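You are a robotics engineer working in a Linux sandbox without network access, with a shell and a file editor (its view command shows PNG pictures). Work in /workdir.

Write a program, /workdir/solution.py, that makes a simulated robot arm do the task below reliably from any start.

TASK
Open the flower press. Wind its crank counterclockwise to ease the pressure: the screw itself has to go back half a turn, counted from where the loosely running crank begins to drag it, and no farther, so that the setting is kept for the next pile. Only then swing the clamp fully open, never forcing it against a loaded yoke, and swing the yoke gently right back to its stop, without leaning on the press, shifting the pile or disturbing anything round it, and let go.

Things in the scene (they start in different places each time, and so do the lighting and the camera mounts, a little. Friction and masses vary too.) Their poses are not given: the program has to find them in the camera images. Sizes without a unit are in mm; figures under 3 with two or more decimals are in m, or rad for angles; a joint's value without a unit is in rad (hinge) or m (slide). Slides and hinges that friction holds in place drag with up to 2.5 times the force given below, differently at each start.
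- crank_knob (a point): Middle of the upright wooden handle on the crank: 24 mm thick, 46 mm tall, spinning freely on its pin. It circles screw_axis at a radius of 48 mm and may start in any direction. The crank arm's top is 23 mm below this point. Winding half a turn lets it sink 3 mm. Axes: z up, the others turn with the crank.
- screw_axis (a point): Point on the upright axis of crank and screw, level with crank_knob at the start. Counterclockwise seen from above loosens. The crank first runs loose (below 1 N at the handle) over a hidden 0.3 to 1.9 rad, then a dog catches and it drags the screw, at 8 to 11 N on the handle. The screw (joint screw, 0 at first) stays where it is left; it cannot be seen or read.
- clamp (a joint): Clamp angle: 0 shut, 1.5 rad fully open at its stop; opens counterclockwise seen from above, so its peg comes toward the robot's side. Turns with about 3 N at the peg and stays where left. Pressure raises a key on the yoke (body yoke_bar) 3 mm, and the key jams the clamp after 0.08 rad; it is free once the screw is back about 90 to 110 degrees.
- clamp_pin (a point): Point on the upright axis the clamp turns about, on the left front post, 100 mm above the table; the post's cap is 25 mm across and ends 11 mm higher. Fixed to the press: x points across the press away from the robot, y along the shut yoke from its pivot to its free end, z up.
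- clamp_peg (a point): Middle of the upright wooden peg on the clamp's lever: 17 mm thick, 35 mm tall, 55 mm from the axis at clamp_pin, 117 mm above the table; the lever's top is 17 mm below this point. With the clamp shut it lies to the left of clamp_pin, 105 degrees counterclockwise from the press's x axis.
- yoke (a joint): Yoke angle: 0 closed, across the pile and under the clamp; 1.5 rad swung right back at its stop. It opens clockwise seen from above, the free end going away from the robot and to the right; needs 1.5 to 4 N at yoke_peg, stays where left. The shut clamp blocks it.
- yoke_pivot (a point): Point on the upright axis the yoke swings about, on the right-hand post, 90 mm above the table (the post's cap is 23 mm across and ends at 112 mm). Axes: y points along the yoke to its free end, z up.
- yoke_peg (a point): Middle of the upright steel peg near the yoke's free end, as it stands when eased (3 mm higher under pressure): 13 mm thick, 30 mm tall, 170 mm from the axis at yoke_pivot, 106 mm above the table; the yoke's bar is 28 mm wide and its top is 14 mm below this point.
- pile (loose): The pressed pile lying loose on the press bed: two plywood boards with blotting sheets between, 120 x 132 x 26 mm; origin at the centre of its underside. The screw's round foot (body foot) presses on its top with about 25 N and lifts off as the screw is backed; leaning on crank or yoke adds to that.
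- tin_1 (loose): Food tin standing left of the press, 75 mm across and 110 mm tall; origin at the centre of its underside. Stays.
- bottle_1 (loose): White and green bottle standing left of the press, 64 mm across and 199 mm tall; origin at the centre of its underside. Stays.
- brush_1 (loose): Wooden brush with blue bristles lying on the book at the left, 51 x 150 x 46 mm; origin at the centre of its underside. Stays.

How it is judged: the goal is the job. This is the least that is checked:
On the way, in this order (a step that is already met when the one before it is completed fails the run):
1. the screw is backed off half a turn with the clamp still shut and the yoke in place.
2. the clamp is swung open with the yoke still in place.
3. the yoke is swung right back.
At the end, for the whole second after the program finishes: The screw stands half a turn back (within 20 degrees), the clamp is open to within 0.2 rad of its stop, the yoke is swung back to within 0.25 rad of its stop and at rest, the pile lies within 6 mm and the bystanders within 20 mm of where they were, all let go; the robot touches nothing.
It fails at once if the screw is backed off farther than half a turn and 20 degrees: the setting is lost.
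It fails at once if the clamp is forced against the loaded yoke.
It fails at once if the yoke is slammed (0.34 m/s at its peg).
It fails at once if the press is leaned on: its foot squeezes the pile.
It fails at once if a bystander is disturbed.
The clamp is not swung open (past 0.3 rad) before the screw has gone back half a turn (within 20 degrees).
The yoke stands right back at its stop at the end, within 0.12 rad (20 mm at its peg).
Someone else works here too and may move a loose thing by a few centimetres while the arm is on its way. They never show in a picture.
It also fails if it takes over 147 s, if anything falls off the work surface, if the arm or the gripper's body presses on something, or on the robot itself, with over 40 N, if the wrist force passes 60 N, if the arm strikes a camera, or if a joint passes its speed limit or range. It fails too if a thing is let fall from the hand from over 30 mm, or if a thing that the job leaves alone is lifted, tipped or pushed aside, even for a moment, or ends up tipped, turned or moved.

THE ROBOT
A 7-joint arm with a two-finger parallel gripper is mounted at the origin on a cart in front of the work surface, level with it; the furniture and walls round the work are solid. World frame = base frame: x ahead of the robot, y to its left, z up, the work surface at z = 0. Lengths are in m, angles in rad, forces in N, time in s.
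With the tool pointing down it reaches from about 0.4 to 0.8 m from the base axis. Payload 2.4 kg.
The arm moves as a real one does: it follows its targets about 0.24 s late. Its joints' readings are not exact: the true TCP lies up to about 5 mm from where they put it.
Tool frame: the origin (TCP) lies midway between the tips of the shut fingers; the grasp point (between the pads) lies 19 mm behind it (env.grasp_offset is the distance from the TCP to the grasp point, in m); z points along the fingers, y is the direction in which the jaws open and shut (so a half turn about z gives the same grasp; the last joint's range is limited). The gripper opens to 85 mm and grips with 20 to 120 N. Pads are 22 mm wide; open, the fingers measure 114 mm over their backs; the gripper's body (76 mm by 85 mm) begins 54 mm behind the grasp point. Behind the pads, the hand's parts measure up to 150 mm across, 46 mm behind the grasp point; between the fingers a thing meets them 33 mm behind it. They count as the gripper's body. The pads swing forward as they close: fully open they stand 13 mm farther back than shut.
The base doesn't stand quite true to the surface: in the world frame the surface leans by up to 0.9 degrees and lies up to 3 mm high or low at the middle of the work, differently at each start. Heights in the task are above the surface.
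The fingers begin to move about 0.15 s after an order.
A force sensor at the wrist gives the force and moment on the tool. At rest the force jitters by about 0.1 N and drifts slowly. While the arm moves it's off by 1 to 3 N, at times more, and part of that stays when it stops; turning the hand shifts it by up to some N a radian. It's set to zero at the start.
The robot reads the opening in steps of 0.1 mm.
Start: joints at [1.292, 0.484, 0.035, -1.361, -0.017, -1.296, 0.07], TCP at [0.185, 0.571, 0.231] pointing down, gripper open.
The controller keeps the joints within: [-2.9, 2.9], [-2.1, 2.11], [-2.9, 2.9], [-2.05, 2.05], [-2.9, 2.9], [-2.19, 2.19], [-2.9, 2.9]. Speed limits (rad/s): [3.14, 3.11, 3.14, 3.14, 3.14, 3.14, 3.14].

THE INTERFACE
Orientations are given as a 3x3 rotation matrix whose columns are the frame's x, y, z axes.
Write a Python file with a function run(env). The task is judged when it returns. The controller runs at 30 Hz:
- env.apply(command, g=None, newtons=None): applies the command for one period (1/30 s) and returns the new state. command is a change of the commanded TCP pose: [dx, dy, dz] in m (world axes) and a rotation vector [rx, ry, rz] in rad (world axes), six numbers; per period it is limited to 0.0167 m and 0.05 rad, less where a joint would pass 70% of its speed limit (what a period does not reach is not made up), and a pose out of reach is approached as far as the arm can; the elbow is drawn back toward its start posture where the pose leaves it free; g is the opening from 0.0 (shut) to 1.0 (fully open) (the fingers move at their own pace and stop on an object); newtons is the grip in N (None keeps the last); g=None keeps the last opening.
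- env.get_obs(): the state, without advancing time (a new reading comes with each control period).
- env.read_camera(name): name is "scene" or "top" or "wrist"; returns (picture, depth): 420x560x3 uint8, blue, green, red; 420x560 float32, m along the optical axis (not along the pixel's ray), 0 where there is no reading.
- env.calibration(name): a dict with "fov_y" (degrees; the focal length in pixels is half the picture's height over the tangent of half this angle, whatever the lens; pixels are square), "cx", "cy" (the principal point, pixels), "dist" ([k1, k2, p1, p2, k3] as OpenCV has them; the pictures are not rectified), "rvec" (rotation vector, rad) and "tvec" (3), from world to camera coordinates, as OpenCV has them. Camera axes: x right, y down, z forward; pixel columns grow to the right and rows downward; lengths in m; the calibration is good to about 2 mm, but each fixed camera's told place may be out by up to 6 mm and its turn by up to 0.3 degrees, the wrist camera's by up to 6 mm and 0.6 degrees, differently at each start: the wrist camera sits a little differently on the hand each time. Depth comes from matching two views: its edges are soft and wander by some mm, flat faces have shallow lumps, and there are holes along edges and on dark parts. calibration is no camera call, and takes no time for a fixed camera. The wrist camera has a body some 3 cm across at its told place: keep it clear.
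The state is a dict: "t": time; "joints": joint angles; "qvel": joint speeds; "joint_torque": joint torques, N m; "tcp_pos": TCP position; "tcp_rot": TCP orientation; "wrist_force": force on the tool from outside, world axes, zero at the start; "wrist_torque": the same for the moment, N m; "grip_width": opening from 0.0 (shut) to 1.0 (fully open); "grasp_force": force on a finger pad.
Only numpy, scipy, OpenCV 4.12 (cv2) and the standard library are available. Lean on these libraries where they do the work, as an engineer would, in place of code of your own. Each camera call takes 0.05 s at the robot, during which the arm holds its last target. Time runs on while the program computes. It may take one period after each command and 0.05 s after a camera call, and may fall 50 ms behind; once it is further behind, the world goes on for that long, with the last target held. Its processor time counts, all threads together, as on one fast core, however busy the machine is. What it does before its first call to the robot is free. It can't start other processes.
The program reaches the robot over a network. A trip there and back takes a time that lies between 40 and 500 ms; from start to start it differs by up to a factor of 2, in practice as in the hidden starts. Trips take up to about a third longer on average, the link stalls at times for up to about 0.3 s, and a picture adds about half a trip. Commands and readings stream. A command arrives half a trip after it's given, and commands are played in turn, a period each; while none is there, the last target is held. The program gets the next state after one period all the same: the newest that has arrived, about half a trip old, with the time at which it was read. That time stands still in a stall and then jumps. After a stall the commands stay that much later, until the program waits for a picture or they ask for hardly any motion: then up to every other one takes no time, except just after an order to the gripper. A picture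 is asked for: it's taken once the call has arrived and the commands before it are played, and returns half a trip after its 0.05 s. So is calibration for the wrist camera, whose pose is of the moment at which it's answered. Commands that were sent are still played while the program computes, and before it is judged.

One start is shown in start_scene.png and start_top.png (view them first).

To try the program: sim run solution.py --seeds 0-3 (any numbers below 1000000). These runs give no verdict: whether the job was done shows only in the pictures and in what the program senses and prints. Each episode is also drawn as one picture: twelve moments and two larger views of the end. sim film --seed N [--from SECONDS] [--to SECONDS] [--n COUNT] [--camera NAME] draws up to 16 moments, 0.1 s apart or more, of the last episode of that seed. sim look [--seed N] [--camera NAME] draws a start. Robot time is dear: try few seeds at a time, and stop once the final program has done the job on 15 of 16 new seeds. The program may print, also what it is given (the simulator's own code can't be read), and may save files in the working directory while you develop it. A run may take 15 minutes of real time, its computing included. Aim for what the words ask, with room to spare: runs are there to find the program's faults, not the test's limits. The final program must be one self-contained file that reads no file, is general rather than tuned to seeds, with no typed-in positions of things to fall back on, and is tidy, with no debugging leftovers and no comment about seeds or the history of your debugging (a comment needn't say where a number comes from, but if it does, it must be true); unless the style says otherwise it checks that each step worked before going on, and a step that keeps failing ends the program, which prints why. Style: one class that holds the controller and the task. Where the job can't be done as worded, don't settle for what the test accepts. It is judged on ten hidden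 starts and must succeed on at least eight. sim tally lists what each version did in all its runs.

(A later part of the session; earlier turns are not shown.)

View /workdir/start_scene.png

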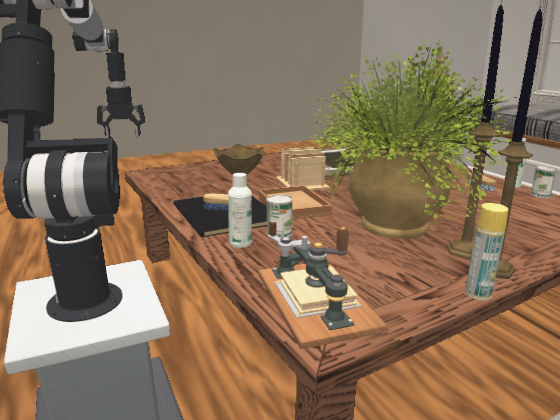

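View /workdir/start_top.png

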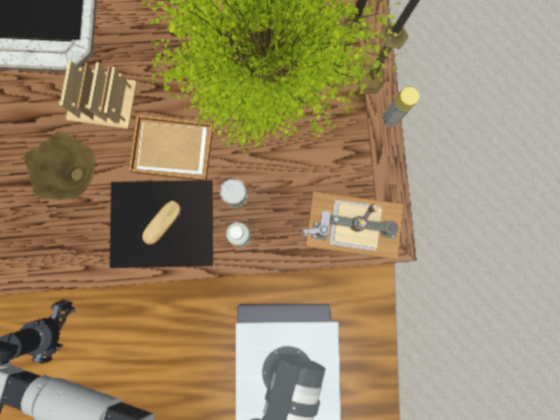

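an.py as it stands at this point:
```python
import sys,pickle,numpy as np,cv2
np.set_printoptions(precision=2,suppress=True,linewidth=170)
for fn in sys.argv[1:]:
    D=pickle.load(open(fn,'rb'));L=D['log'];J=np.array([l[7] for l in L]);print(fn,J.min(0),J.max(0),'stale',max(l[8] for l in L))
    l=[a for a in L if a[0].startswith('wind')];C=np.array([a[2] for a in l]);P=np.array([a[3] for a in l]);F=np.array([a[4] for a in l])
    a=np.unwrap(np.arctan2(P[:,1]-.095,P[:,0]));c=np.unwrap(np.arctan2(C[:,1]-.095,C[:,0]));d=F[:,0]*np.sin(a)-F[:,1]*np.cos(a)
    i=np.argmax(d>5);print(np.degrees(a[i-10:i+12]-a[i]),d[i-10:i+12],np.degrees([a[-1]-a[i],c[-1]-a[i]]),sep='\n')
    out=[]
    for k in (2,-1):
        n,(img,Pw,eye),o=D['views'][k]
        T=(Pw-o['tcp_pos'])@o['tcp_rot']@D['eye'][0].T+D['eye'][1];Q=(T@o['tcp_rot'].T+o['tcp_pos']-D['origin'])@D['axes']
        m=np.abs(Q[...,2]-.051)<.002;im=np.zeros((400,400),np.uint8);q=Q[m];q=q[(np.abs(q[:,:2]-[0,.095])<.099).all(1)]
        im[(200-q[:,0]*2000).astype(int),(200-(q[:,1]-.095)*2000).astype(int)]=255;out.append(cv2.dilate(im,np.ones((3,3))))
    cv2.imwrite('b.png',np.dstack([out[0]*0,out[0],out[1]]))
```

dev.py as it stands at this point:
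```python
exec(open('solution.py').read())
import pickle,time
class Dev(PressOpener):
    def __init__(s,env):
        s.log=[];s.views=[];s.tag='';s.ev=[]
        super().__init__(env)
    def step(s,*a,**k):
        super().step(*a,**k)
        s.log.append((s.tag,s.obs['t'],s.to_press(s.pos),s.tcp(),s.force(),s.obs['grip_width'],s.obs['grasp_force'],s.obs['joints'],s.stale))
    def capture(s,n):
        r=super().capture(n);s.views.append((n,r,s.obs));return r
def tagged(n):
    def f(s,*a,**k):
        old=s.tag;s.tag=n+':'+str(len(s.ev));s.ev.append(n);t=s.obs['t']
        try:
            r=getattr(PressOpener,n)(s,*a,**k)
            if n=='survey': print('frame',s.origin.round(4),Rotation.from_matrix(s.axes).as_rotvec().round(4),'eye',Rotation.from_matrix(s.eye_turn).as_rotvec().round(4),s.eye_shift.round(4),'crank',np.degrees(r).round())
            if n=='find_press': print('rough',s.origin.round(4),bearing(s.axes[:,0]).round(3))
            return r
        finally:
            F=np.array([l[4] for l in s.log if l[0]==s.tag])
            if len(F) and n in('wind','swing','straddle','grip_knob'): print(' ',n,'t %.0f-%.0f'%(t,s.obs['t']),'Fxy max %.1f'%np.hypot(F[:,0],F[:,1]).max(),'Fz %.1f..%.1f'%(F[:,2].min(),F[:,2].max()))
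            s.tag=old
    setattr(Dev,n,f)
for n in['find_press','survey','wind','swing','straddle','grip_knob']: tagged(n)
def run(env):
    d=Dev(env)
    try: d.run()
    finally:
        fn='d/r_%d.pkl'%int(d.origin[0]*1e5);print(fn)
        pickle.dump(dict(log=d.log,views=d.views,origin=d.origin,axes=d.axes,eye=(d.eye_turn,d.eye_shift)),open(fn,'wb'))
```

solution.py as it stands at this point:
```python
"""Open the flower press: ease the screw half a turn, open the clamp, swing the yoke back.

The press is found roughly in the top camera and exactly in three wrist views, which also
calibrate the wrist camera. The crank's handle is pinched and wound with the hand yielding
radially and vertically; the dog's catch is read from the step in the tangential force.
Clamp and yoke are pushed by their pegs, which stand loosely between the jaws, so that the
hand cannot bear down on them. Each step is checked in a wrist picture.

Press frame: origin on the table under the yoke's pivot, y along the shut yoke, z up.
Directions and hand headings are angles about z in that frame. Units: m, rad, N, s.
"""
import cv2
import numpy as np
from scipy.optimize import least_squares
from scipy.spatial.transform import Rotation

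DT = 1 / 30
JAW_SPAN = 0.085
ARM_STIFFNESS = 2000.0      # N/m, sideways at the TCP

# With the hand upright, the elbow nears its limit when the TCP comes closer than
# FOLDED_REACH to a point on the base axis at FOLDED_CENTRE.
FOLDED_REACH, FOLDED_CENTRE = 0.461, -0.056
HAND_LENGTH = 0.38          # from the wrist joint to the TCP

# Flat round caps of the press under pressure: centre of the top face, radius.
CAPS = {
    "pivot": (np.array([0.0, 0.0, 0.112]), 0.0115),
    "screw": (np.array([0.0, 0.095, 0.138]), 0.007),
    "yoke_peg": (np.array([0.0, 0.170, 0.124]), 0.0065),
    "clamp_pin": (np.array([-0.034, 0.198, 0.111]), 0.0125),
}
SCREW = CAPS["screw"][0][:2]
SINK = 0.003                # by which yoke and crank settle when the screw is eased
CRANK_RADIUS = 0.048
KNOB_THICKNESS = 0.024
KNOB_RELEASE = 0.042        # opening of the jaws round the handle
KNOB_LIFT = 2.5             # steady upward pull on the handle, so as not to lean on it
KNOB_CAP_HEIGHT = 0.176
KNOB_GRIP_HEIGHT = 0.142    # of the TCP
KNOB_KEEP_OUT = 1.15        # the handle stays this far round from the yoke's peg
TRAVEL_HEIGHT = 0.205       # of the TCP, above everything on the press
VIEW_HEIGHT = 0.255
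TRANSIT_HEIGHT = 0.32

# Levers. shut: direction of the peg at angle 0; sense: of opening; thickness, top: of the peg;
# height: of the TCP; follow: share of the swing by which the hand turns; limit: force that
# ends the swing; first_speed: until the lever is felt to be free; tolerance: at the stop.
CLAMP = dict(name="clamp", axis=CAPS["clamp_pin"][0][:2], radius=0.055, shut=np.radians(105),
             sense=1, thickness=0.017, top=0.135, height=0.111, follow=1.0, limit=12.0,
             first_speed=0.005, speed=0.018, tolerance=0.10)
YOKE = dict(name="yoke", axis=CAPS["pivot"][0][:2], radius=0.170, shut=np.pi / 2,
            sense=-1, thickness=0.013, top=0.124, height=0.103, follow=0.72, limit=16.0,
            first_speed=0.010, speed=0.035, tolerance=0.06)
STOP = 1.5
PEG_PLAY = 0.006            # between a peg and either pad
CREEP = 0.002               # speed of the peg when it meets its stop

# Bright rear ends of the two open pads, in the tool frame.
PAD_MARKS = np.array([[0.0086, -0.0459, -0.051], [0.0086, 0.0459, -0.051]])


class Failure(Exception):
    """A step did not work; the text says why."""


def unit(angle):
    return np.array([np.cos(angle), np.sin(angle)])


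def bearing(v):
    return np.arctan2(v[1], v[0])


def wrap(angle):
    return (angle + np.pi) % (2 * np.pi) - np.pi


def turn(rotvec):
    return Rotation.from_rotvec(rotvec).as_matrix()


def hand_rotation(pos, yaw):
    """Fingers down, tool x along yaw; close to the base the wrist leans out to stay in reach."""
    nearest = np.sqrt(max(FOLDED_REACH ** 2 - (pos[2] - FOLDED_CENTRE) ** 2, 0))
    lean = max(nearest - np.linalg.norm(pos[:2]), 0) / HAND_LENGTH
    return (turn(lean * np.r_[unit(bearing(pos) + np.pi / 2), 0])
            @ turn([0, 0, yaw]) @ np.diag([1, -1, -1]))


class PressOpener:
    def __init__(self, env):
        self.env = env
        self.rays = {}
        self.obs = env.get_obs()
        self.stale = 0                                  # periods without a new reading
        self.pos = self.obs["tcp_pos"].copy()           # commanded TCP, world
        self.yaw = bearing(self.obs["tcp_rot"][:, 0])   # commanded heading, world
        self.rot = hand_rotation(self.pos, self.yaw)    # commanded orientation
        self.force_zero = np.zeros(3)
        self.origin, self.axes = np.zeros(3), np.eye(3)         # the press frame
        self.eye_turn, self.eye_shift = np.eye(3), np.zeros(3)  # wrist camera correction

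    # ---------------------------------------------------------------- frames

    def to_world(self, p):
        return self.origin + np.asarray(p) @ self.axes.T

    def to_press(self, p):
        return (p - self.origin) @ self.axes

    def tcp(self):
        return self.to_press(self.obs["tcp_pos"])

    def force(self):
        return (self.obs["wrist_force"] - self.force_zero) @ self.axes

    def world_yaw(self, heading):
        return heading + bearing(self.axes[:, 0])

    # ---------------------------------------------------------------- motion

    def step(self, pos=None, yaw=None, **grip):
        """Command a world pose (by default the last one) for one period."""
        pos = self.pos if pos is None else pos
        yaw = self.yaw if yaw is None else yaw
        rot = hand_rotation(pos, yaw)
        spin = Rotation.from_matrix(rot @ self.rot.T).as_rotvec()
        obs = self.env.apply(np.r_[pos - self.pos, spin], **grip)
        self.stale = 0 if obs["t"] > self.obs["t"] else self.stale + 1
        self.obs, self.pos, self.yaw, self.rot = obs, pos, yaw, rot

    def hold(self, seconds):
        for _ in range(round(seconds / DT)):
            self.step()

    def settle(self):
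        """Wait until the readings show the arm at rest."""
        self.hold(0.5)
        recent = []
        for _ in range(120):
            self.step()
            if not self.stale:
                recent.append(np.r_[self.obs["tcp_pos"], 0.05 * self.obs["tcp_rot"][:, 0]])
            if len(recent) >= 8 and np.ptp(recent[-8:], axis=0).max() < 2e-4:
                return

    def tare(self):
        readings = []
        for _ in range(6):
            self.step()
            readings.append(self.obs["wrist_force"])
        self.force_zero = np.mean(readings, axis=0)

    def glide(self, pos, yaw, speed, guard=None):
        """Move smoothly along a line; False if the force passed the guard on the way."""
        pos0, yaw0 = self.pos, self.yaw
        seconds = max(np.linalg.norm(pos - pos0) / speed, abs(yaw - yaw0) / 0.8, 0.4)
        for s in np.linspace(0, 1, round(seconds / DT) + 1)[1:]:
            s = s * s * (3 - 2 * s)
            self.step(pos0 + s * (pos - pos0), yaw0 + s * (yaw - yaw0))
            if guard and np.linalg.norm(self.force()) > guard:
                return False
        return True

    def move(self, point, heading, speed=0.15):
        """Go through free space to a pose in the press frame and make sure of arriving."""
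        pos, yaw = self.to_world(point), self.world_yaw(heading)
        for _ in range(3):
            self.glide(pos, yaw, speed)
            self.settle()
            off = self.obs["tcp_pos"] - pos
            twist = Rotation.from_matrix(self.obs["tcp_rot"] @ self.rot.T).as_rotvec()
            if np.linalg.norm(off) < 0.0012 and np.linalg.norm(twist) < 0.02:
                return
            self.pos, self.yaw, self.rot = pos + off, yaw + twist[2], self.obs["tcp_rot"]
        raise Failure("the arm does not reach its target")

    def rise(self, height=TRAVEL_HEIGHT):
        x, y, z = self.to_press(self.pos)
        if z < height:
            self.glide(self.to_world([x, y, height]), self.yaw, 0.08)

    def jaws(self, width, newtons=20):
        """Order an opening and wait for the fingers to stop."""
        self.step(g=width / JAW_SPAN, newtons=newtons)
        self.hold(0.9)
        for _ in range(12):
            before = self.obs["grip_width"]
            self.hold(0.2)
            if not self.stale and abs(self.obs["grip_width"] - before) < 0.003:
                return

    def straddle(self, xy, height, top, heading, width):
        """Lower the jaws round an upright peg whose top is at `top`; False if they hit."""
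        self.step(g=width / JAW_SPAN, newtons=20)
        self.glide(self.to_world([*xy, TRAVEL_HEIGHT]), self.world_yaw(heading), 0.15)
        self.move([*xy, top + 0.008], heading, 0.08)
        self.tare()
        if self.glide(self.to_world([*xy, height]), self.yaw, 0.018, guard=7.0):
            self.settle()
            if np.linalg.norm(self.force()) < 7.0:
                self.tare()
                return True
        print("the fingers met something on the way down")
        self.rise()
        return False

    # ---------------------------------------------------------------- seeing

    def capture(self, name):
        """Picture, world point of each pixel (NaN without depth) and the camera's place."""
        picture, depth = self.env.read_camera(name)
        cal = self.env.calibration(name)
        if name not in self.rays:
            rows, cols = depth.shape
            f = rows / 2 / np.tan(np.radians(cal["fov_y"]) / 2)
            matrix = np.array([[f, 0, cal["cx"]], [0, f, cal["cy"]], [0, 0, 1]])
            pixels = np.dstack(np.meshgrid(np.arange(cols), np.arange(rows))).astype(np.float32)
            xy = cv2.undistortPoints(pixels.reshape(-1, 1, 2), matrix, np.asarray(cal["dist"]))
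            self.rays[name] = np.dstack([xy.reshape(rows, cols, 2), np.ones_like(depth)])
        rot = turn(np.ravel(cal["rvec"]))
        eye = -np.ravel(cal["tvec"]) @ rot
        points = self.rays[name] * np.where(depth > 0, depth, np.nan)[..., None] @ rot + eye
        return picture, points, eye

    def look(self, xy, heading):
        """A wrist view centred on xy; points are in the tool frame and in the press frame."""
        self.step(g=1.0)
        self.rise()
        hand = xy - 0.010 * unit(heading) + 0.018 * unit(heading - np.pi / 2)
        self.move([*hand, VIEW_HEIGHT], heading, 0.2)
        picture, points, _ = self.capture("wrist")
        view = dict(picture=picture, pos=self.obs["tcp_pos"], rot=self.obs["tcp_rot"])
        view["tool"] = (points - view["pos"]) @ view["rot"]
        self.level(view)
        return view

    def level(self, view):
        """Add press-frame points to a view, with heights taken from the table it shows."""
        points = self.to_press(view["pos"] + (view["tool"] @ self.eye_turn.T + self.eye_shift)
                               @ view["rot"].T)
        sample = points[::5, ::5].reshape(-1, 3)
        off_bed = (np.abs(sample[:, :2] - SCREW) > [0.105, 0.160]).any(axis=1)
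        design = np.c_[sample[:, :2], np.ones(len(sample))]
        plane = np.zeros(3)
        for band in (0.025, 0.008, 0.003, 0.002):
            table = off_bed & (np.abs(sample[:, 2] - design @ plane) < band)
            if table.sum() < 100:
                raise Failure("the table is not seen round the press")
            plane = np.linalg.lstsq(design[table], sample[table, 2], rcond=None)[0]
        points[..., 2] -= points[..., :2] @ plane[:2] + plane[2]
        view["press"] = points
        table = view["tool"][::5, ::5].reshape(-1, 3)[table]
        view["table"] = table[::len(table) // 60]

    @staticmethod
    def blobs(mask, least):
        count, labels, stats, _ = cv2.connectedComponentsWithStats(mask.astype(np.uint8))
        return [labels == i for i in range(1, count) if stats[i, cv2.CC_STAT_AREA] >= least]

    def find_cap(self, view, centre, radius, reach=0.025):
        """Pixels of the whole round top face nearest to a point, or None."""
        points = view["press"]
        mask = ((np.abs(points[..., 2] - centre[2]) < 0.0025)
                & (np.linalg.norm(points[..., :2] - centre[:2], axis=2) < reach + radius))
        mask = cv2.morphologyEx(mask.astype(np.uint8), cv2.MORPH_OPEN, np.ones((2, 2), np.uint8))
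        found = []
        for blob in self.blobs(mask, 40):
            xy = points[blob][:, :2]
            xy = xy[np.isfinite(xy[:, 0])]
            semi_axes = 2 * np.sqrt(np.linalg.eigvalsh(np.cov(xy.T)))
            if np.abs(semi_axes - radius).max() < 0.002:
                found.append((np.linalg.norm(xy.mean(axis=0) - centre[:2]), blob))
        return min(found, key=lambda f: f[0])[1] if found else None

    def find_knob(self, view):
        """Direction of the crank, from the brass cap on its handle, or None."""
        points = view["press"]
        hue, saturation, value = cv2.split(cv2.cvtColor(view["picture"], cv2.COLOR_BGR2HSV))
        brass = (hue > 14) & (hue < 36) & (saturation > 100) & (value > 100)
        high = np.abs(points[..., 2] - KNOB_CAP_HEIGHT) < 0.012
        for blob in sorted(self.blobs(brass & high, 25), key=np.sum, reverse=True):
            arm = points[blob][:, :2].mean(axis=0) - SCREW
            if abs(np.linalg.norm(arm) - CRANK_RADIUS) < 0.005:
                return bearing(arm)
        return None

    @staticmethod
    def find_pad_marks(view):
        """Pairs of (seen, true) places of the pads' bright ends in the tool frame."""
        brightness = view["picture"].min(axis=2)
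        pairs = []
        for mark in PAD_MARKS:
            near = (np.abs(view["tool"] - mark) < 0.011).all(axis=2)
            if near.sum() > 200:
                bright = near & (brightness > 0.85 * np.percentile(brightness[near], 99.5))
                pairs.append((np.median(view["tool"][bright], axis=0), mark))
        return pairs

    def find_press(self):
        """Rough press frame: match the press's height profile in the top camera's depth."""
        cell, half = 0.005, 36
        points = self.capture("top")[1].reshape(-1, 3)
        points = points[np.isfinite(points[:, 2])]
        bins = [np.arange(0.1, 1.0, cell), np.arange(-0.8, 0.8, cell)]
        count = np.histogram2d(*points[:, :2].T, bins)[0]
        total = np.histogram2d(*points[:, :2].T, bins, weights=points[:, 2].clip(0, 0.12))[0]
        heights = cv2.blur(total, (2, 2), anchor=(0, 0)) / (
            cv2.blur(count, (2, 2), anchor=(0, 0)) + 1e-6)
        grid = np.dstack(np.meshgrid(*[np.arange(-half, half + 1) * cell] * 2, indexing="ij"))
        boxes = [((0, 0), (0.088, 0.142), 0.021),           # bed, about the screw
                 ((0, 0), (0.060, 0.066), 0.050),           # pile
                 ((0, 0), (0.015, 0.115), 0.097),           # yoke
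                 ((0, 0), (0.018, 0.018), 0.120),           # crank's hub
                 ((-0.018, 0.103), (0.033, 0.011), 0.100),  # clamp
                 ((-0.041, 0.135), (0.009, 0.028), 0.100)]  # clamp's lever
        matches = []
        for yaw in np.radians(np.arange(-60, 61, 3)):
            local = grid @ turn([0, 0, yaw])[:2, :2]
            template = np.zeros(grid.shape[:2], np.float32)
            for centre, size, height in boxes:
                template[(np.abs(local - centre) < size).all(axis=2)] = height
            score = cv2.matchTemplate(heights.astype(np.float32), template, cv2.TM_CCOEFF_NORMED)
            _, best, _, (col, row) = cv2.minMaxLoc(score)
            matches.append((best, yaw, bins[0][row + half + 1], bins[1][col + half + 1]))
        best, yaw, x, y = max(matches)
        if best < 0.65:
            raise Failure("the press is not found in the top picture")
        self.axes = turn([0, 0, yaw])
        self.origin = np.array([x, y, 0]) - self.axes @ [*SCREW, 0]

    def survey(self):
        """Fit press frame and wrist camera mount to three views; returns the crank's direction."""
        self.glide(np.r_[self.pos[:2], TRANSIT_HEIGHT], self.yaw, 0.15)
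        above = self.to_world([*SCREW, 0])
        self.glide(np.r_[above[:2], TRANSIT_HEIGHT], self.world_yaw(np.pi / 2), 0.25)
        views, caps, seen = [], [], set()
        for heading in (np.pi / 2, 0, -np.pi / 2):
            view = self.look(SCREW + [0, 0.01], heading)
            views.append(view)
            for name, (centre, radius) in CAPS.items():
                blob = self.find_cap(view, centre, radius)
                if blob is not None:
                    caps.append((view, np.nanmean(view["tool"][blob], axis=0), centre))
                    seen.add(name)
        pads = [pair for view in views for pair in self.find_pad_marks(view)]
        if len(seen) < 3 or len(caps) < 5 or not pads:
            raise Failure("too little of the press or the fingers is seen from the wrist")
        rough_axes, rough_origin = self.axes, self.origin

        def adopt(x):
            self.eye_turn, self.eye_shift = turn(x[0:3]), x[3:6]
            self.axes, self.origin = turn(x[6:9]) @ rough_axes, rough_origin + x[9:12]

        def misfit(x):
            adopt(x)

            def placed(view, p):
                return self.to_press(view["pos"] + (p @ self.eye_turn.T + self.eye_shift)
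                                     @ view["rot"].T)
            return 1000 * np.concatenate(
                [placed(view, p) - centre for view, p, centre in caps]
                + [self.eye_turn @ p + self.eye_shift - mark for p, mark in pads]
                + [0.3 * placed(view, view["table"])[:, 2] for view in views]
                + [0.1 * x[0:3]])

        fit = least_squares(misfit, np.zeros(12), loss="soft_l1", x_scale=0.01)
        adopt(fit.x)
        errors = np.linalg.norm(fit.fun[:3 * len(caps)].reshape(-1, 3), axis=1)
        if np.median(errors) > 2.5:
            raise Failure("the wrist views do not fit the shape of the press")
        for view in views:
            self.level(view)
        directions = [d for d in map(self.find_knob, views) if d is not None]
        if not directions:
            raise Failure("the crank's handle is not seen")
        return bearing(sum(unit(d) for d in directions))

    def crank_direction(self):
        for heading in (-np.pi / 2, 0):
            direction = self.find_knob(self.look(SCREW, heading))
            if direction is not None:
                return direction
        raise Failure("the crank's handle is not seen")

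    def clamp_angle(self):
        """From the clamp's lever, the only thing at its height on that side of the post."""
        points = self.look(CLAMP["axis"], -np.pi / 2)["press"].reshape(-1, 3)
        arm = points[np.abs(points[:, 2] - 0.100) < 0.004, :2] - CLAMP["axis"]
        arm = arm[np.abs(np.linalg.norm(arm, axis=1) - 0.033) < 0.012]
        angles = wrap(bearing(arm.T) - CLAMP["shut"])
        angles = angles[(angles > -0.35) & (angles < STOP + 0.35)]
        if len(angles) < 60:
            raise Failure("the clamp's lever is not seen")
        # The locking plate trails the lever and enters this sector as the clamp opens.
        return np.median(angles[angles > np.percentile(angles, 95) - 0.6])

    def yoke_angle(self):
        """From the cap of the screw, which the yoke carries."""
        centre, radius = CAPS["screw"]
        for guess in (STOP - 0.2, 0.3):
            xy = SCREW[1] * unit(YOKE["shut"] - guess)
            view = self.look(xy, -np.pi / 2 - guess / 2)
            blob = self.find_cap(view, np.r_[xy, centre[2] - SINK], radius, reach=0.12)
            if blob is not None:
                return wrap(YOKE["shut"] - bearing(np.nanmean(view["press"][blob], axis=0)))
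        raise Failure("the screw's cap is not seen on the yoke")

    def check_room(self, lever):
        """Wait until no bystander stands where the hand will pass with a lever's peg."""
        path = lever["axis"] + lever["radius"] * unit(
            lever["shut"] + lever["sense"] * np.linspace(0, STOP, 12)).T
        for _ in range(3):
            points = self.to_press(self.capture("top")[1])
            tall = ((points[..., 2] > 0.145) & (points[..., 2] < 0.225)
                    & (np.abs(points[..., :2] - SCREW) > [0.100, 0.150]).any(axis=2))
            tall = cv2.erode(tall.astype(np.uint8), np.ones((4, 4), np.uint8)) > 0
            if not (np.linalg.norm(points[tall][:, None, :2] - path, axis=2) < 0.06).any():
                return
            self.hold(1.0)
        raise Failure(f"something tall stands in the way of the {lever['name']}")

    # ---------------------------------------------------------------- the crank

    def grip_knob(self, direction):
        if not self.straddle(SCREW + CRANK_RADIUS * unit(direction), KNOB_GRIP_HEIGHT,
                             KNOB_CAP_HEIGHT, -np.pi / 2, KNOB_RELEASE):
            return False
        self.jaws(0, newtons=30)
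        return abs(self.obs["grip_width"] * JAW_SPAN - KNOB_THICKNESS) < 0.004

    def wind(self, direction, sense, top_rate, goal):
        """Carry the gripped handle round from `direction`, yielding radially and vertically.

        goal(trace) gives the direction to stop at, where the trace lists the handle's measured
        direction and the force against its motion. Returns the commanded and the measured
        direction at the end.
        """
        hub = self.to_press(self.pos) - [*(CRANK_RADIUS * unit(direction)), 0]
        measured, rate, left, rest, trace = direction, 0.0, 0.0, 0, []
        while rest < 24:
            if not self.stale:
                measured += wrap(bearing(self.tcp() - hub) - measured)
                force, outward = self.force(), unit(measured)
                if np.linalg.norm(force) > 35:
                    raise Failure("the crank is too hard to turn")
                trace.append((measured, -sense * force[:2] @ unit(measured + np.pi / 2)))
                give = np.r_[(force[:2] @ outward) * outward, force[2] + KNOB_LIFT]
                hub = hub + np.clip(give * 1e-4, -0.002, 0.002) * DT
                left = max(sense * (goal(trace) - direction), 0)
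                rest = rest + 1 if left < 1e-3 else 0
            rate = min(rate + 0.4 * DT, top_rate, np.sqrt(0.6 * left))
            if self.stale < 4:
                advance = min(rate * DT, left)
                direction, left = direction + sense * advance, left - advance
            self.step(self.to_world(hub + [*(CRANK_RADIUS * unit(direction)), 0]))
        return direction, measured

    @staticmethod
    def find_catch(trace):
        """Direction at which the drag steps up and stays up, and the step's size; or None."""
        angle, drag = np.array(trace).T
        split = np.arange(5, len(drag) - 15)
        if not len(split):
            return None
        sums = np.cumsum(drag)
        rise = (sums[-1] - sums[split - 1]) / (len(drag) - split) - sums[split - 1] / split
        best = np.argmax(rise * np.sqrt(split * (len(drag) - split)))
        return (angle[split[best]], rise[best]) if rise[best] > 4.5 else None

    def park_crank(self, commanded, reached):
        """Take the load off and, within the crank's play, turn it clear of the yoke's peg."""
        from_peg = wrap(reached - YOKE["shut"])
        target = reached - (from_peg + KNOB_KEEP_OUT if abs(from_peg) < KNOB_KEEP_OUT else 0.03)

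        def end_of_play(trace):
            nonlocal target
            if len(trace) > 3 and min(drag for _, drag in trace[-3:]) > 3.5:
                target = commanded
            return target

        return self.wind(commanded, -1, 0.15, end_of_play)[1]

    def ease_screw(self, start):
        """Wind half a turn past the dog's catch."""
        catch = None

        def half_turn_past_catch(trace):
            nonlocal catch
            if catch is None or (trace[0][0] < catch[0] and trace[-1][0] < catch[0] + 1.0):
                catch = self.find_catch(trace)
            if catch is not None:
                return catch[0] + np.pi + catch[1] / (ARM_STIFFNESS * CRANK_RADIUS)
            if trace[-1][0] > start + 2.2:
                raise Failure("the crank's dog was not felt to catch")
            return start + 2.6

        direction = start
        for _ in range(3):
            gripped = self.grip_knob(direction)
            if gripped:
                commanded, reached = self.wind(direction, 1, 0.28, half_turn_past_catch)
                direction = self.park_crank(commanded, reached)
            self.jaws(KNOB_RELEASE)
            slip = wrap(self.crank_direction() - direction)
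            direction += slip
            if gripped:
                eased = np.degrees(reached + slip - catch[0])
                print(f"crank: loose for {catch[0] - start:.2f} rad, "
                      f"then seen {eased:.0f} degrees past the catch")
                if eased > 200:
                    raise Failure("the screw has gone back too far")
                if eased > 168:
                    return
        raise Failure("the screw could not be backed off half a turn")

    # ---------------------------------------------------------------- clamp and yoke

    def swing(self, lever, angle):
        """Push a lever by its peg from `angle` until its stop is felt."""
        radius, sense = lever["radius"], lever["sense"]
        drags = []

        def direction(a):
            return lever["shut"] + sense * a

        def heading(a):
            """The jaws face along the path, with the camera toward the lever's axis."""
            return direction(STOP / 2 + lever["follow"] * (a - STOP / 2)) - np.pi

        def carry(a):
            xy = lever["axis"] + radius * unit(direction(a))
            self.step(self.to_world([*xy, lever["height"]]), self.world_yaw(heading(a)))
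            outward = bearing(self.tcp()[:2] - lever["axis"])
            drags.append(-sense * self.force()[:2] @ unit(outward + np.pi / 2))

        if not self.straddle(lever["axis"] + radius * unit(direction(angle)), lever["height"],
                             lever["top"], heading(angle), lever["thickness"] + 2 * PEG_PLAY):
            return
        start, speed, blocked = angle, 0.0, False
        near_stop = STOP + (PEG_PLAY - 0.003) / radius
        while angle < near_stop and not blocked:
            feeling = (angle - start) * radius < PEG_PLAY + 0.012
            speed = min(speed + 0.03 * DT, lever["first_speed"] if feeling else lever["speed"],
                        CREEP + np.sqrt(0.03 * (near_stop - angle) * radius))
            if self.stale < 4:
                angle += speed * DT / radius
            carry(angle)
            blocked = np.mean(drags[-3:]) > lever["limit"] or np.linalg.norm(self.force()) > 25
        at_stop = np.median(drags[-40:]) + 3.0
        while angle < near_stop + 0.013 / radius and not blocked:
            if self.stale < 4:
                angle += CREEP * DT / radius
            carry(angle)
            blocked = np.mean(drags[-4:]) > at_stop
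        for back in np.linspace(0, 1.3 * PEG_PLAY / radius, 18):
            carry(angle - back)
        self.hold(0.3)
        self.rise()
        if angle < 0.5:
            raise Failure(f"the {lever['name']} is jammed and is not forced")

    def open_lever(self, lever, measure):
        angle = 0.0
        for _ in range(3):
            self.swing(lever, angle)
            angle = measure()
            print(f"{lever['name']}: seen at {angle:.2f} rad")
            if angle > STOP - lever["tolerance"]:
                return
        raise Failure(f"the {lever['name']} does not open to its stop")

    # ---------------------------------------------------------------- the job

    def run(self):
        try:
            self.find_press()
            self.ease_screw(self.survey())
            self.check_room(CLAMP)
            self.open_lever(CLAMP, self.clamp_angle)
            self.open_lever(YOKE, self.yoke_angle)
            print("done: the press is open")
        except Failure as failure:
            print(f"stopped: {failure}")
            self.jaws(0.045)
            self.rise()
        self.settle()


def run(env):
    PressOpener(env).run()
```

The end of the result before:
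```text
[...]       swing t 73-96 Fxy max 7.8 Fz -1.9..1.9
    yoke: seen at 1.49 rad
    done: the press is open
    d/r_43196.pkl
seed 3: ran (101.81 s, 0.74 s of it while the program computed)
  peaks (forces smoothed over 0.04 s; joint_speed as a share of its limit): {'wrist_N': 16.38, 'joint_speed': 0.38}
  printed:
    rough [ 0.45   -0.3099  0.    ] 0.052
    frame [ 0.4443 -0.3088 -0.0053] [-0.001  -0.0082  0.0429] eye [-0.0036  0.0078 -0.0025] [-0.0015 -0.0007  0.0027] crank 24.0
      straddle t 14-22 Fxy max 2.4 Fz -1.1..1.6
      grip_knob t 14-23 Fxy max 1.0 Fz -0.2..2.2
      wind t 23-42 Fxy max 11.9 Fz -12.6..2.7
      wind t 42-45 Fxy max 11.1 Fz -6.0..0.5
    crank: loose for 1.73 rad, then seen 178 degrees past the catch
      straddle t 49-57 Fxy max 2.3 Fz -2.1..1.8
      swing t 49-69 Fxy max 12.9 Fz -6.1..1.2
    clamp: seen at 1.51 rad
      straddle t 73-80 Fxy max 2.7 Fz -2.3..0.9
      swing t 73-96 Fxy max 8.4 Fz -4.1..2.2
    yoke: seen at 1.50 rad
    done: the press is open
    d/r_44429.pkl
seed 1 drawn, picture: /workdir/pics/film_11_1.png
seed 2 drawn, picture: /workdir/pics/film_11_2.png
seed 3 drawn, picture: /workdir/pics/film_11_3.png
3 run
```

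```bash
cd /workdir; python3 an.py d/r_43196.pkl d/r_44429.pkl d/r_48101.pkl; python3 pl.py d/r_48101.pkl d/r_43196.pkl; sim film --seed 1 --from 54 --to 72 --n 8 --camera wrist
```

View /workdir/a.png

View /workdir/pics/film_11_1.png

```text
d/r_43196.pkl [-0.52 -0.02 -0.54 -2.01 -0.07 -1.49 -1.88] [ 1.29  0.79  0.14 -1.11  0.14 -0.85  2.65] stale 5
[-5.46 -4.01 -3.5  -2.98 -2.84 -2.58 -2.06 -1.53 -1.04 -0.25  0.    0.06  0.23  0.44  0.66  0.87  1.31  1.69  2.14  2.38  2.76  3.26]
[ 0.8   1.13  0.72  0.65  0.63  0.8   0.97  0.59  0.74  4.74  5.74  6.04  6.74  7.64  8.5   9.39 10.63 10.72 11.05 10.96 10.93 10.99]
[177.7  177.16]
d/r_44429.pkl [-0.5  -0.04 -0.57 -2.02 -0.06 -1.49 -2.1 ] [ 1.29  0.77  0.14 -1.13  0.14 -0.86  2.49] stale 5
[-3.43 -2.9  -2.78 -2.65 -2.12 -1.6  -0.78 -0.63 -0.44 -0.23  0.    0.05  0.16  0.37  0.55  0.96  1.13  1.13  1.3   1.56  2.48  2.98]
[ 0.93  0.51  0.71  0.49  0.71  0.3   2.14  2.9   3.5   4.4   5.53  5.81  6.08  7.01  7.64  9.11  9.91  9.91 10.3  10.69 11.   10.93]
[177.92 177.27]
d/r_48101.pkl [-0.39  0.01 -0.48 -2.02 -0.07 -1.49 -2.13] [ 1.29  0.79  0.15 -1.1   0.12 -0.86  2.45] stale 5
[-3.44 -2.93 -2.79 -2.42 -1.9  -1.41 -0.69 -0.5  -0.42 -0.21  0.    0.31  0.51  0.69  0.79  0.97  1.14  1.28  1.33  1.51  1.78  2.07]
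[ 0.38  0.37  0.18 -0.13  0.37  0.33  2.55  3.21  3.71  4.51  5.21  6.71  7.26  7.69  7.98  8.9   9.5  10.03 10.15 10.75 10.64 10.84]
[178.04 177.51]
picture: /workdir/pics/part_0_1.png
```

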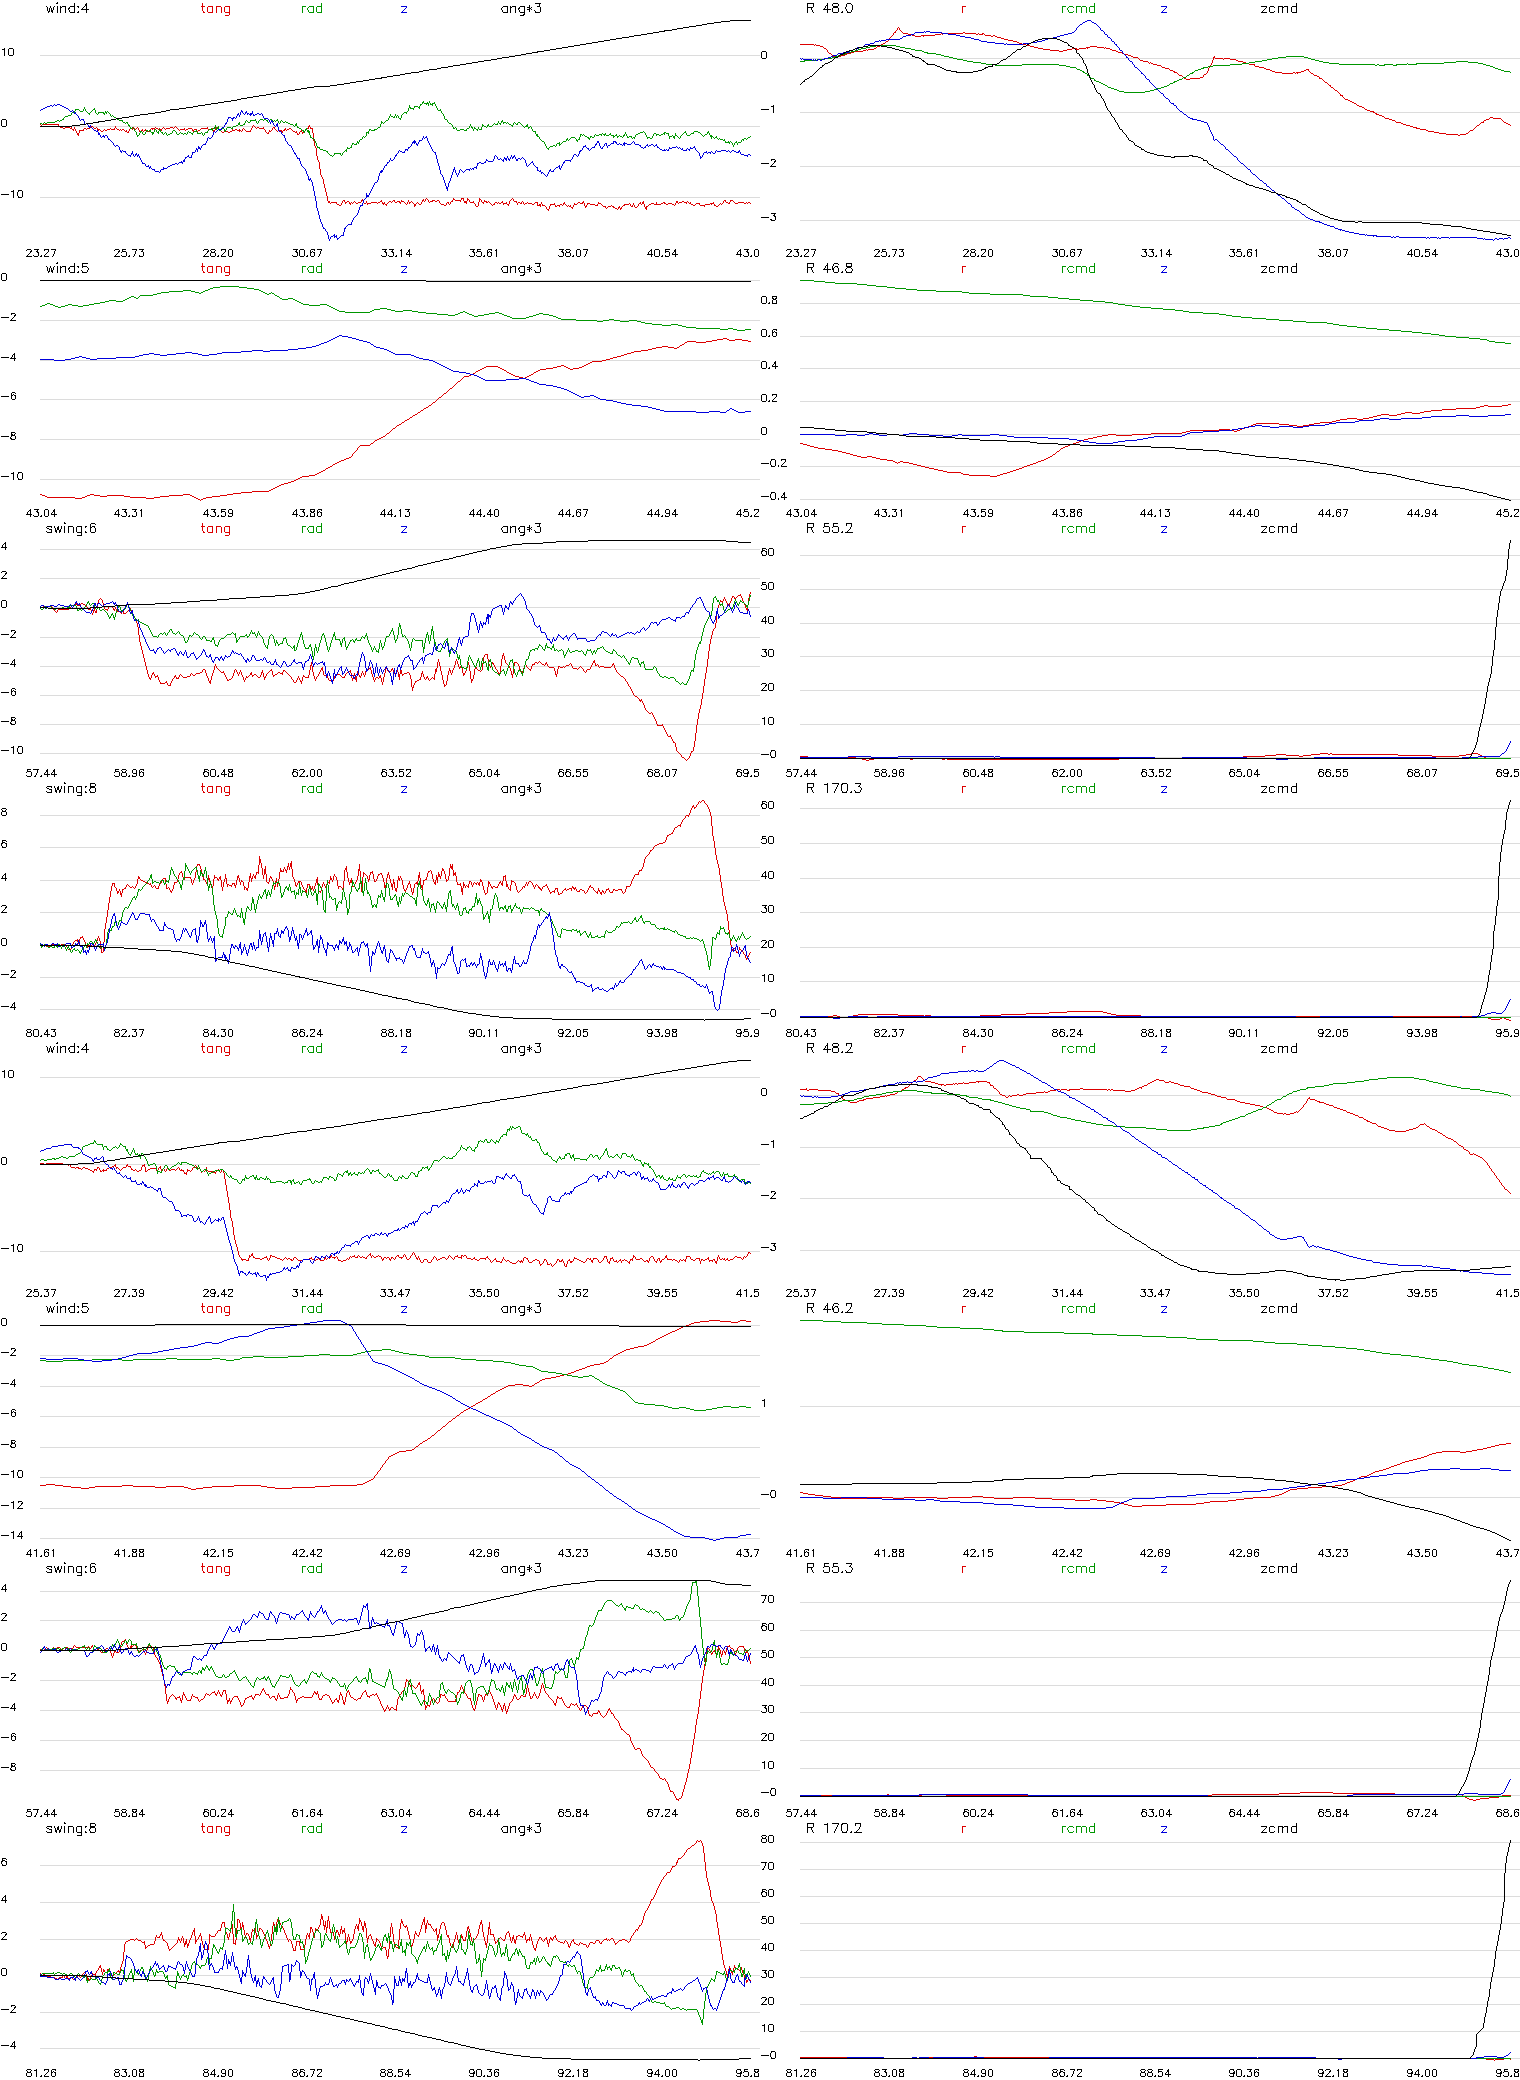

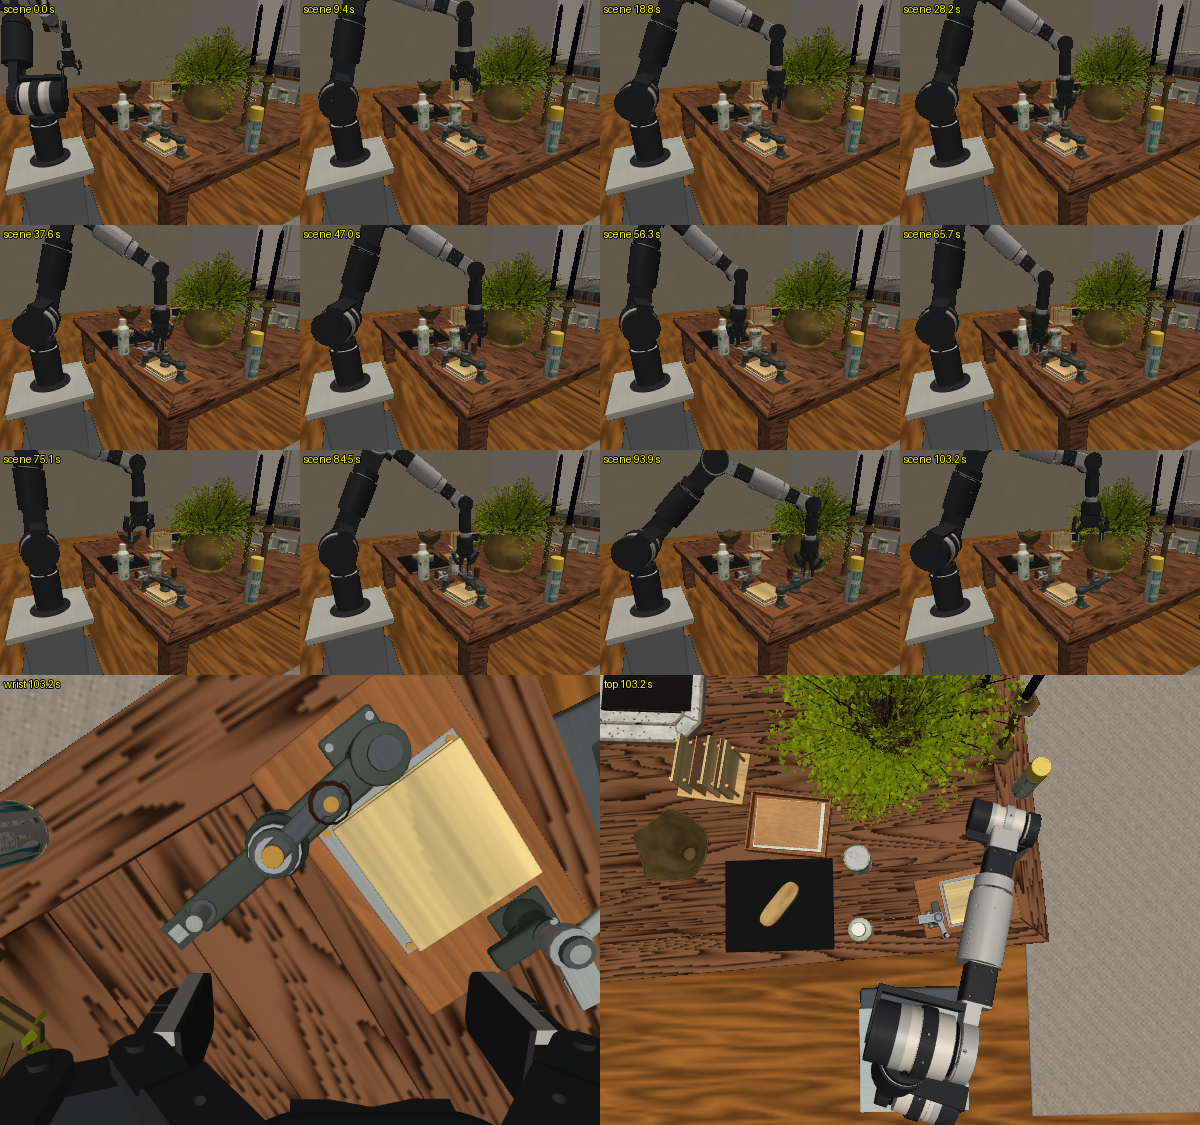

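```bash
cd /workdir; python3 - <<'E'
s=open('solution.py').read()
def rep(a,b):
    global s
    assert s.count(a)==1,a
    s=s.replace(a,b)
rep("np.clip(give * 1e-4, -0.002, 0.002)","np.clip(give * KNOB_YIELD, -0.002, 0.002)")
rep("KNOB_CAP_HEIGHT = 0.176\n","KNOB_YIELD = 8e-5           # m/s per N; low enough to stay stable over the slow link\nKNOB_CAP_HEIGHT = 0.176\n")
rep("TRAVEL_HEIGHT = 0.205","PILE_HEIGHT = 0.051\nTRAVEL_HEIGHT = 0.205")
rep('''np.zeros(3)  # wrist camera correction
''','''np.zeros(3)  # wrist camera correction
        self.view = None                                # the latest wrist view
        self.heaviest = 0.0                             # greatest downward push on the press
''')
rep('''        self.level(view)
        return view
''','''        self.level(view)
        self.view = view
        return view
''')
rep('''    @staticmethod
    def find_pad_marks''','''    @staticmethod
    def find_pile(view):
        """Centre of the pile's top board; NaN if too little of it is seen."""
        points = view["press"]
        board = ((np.abs(points[..., 2] - PILE_HEIGHT) < 0.003)
                 & (np.abs(points[..., :2] - SCREW) < 0.085).all(axis=2))
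        board = cv2.erode(board.astype(np.uint8), np.ones((3, 3), np.uint8)) > 0
        if board.sum() < 2000:
            return np.full(2, np.nan)
        return np.array(cv2.minAreaRect(points[board][:, :2].astype(np.float32))[0])

    @staticmethod
    def find_pad_marks''')
rep('''"""Fit press frame and wrist camera mount to three views; returns the crank's direction."""''',
'''"""Fit press frame and wrist camera mount to three views.

        Returns the crank's direction and the pile's centre.
        """''')
rep("return bearing(sum(unit(d) for d in directions))","return bearing(sum(unit(d) for d in directions)), self.find_pile(views[1])")
rep('''                trace.append((measured''','''                self.heaviest = max(self.heaviest, force[2])
                trace.append((measured''')
rep('''            outward = bearing(self.tcp()[:2] - lever["axis"])
''','''            self.heaviest = max(self.heaviest, self.force()[2])
            outward = bearing(self.tcp()[:2] - lever["axis"])
''')
rep("            self.ease_screw(self.survey())\n","            crank, pile = self.survey()\n            self.ease_screw(crank)\n")
rep('''            print("done: the press is open")
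''','''            shift = np.linalg.norm(self.find_pile(self.view) - pile)
            print(f"the press is open; pile seen {1000 * shift:.1f} mm from where it was, "
                  f"greatest downward push {self.heaviest:.1f} N")
''')
open('solution.py','w').write(s)
E
sed -i "s/np.degrees(r).round()/np.degrees(r[0]).round()/" dev.py
(cat dev.py; echo "KNOB_KEEP_OUT=2.75") > dev_park.py; sim run dev_park.py --seeds 2; python3 pl.py $(ls -t d/r_*|head -1)
```

View /workdir/a.png

```text
seed 2: ran (116.7 s, 0.5 s of it while the program computed)
  peaks (forces smoothed over 0.04 s; joint_speed as a share of its limit): {'wrist_N': 16.52, 'joint_speed': 0.37}
  printed:
    rough [ 0.4451 -0.3038  0.    ] -0.157
    frame [ 0.4321 -0.3037 -0.0066] [ 0.0039  0.0063 -0.1775] eye [ 0.0047  0.0028 -0.0035] [ 0.0037 -0.0014 -0.001 ] crank 10.0
      straddle t 16-24 Fxy max 2.0 Fz -0.8..1.3
      grip_knob t 16-25 Fxy max 0.5 Fz -0.2..3.0
      wind t 25-42 Fxy max 12.0 Fz -13.2..2.2
      wind t 42-58 Fxy max 11.0 Fz -15.3..5.5
    crank: loose for 0.87 rad, then seen 180 degrees past the catch
      straddle t 62-71 Fxy max 2.5 Fz -1.8..0.9
      swing t 62-83 Fxy max 10.6 Fz -4.2..3.1
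    clamp: seen at 1.49 rad
      straddle t 87-95 Fxy max 2.3 Fz -1.4..1.8
      swing t 87-110 Fxy max 8.1 Fz -2.3..2.3
    yoke: seen at 1.49 rad
    the press is open; pile seen 1.1 mm from where it was, greatest downward push 5.5 N
    d/r_43206.pkl
seed 2 drawn, picture: /workdir/pics/film_12_2.png
1 run
```

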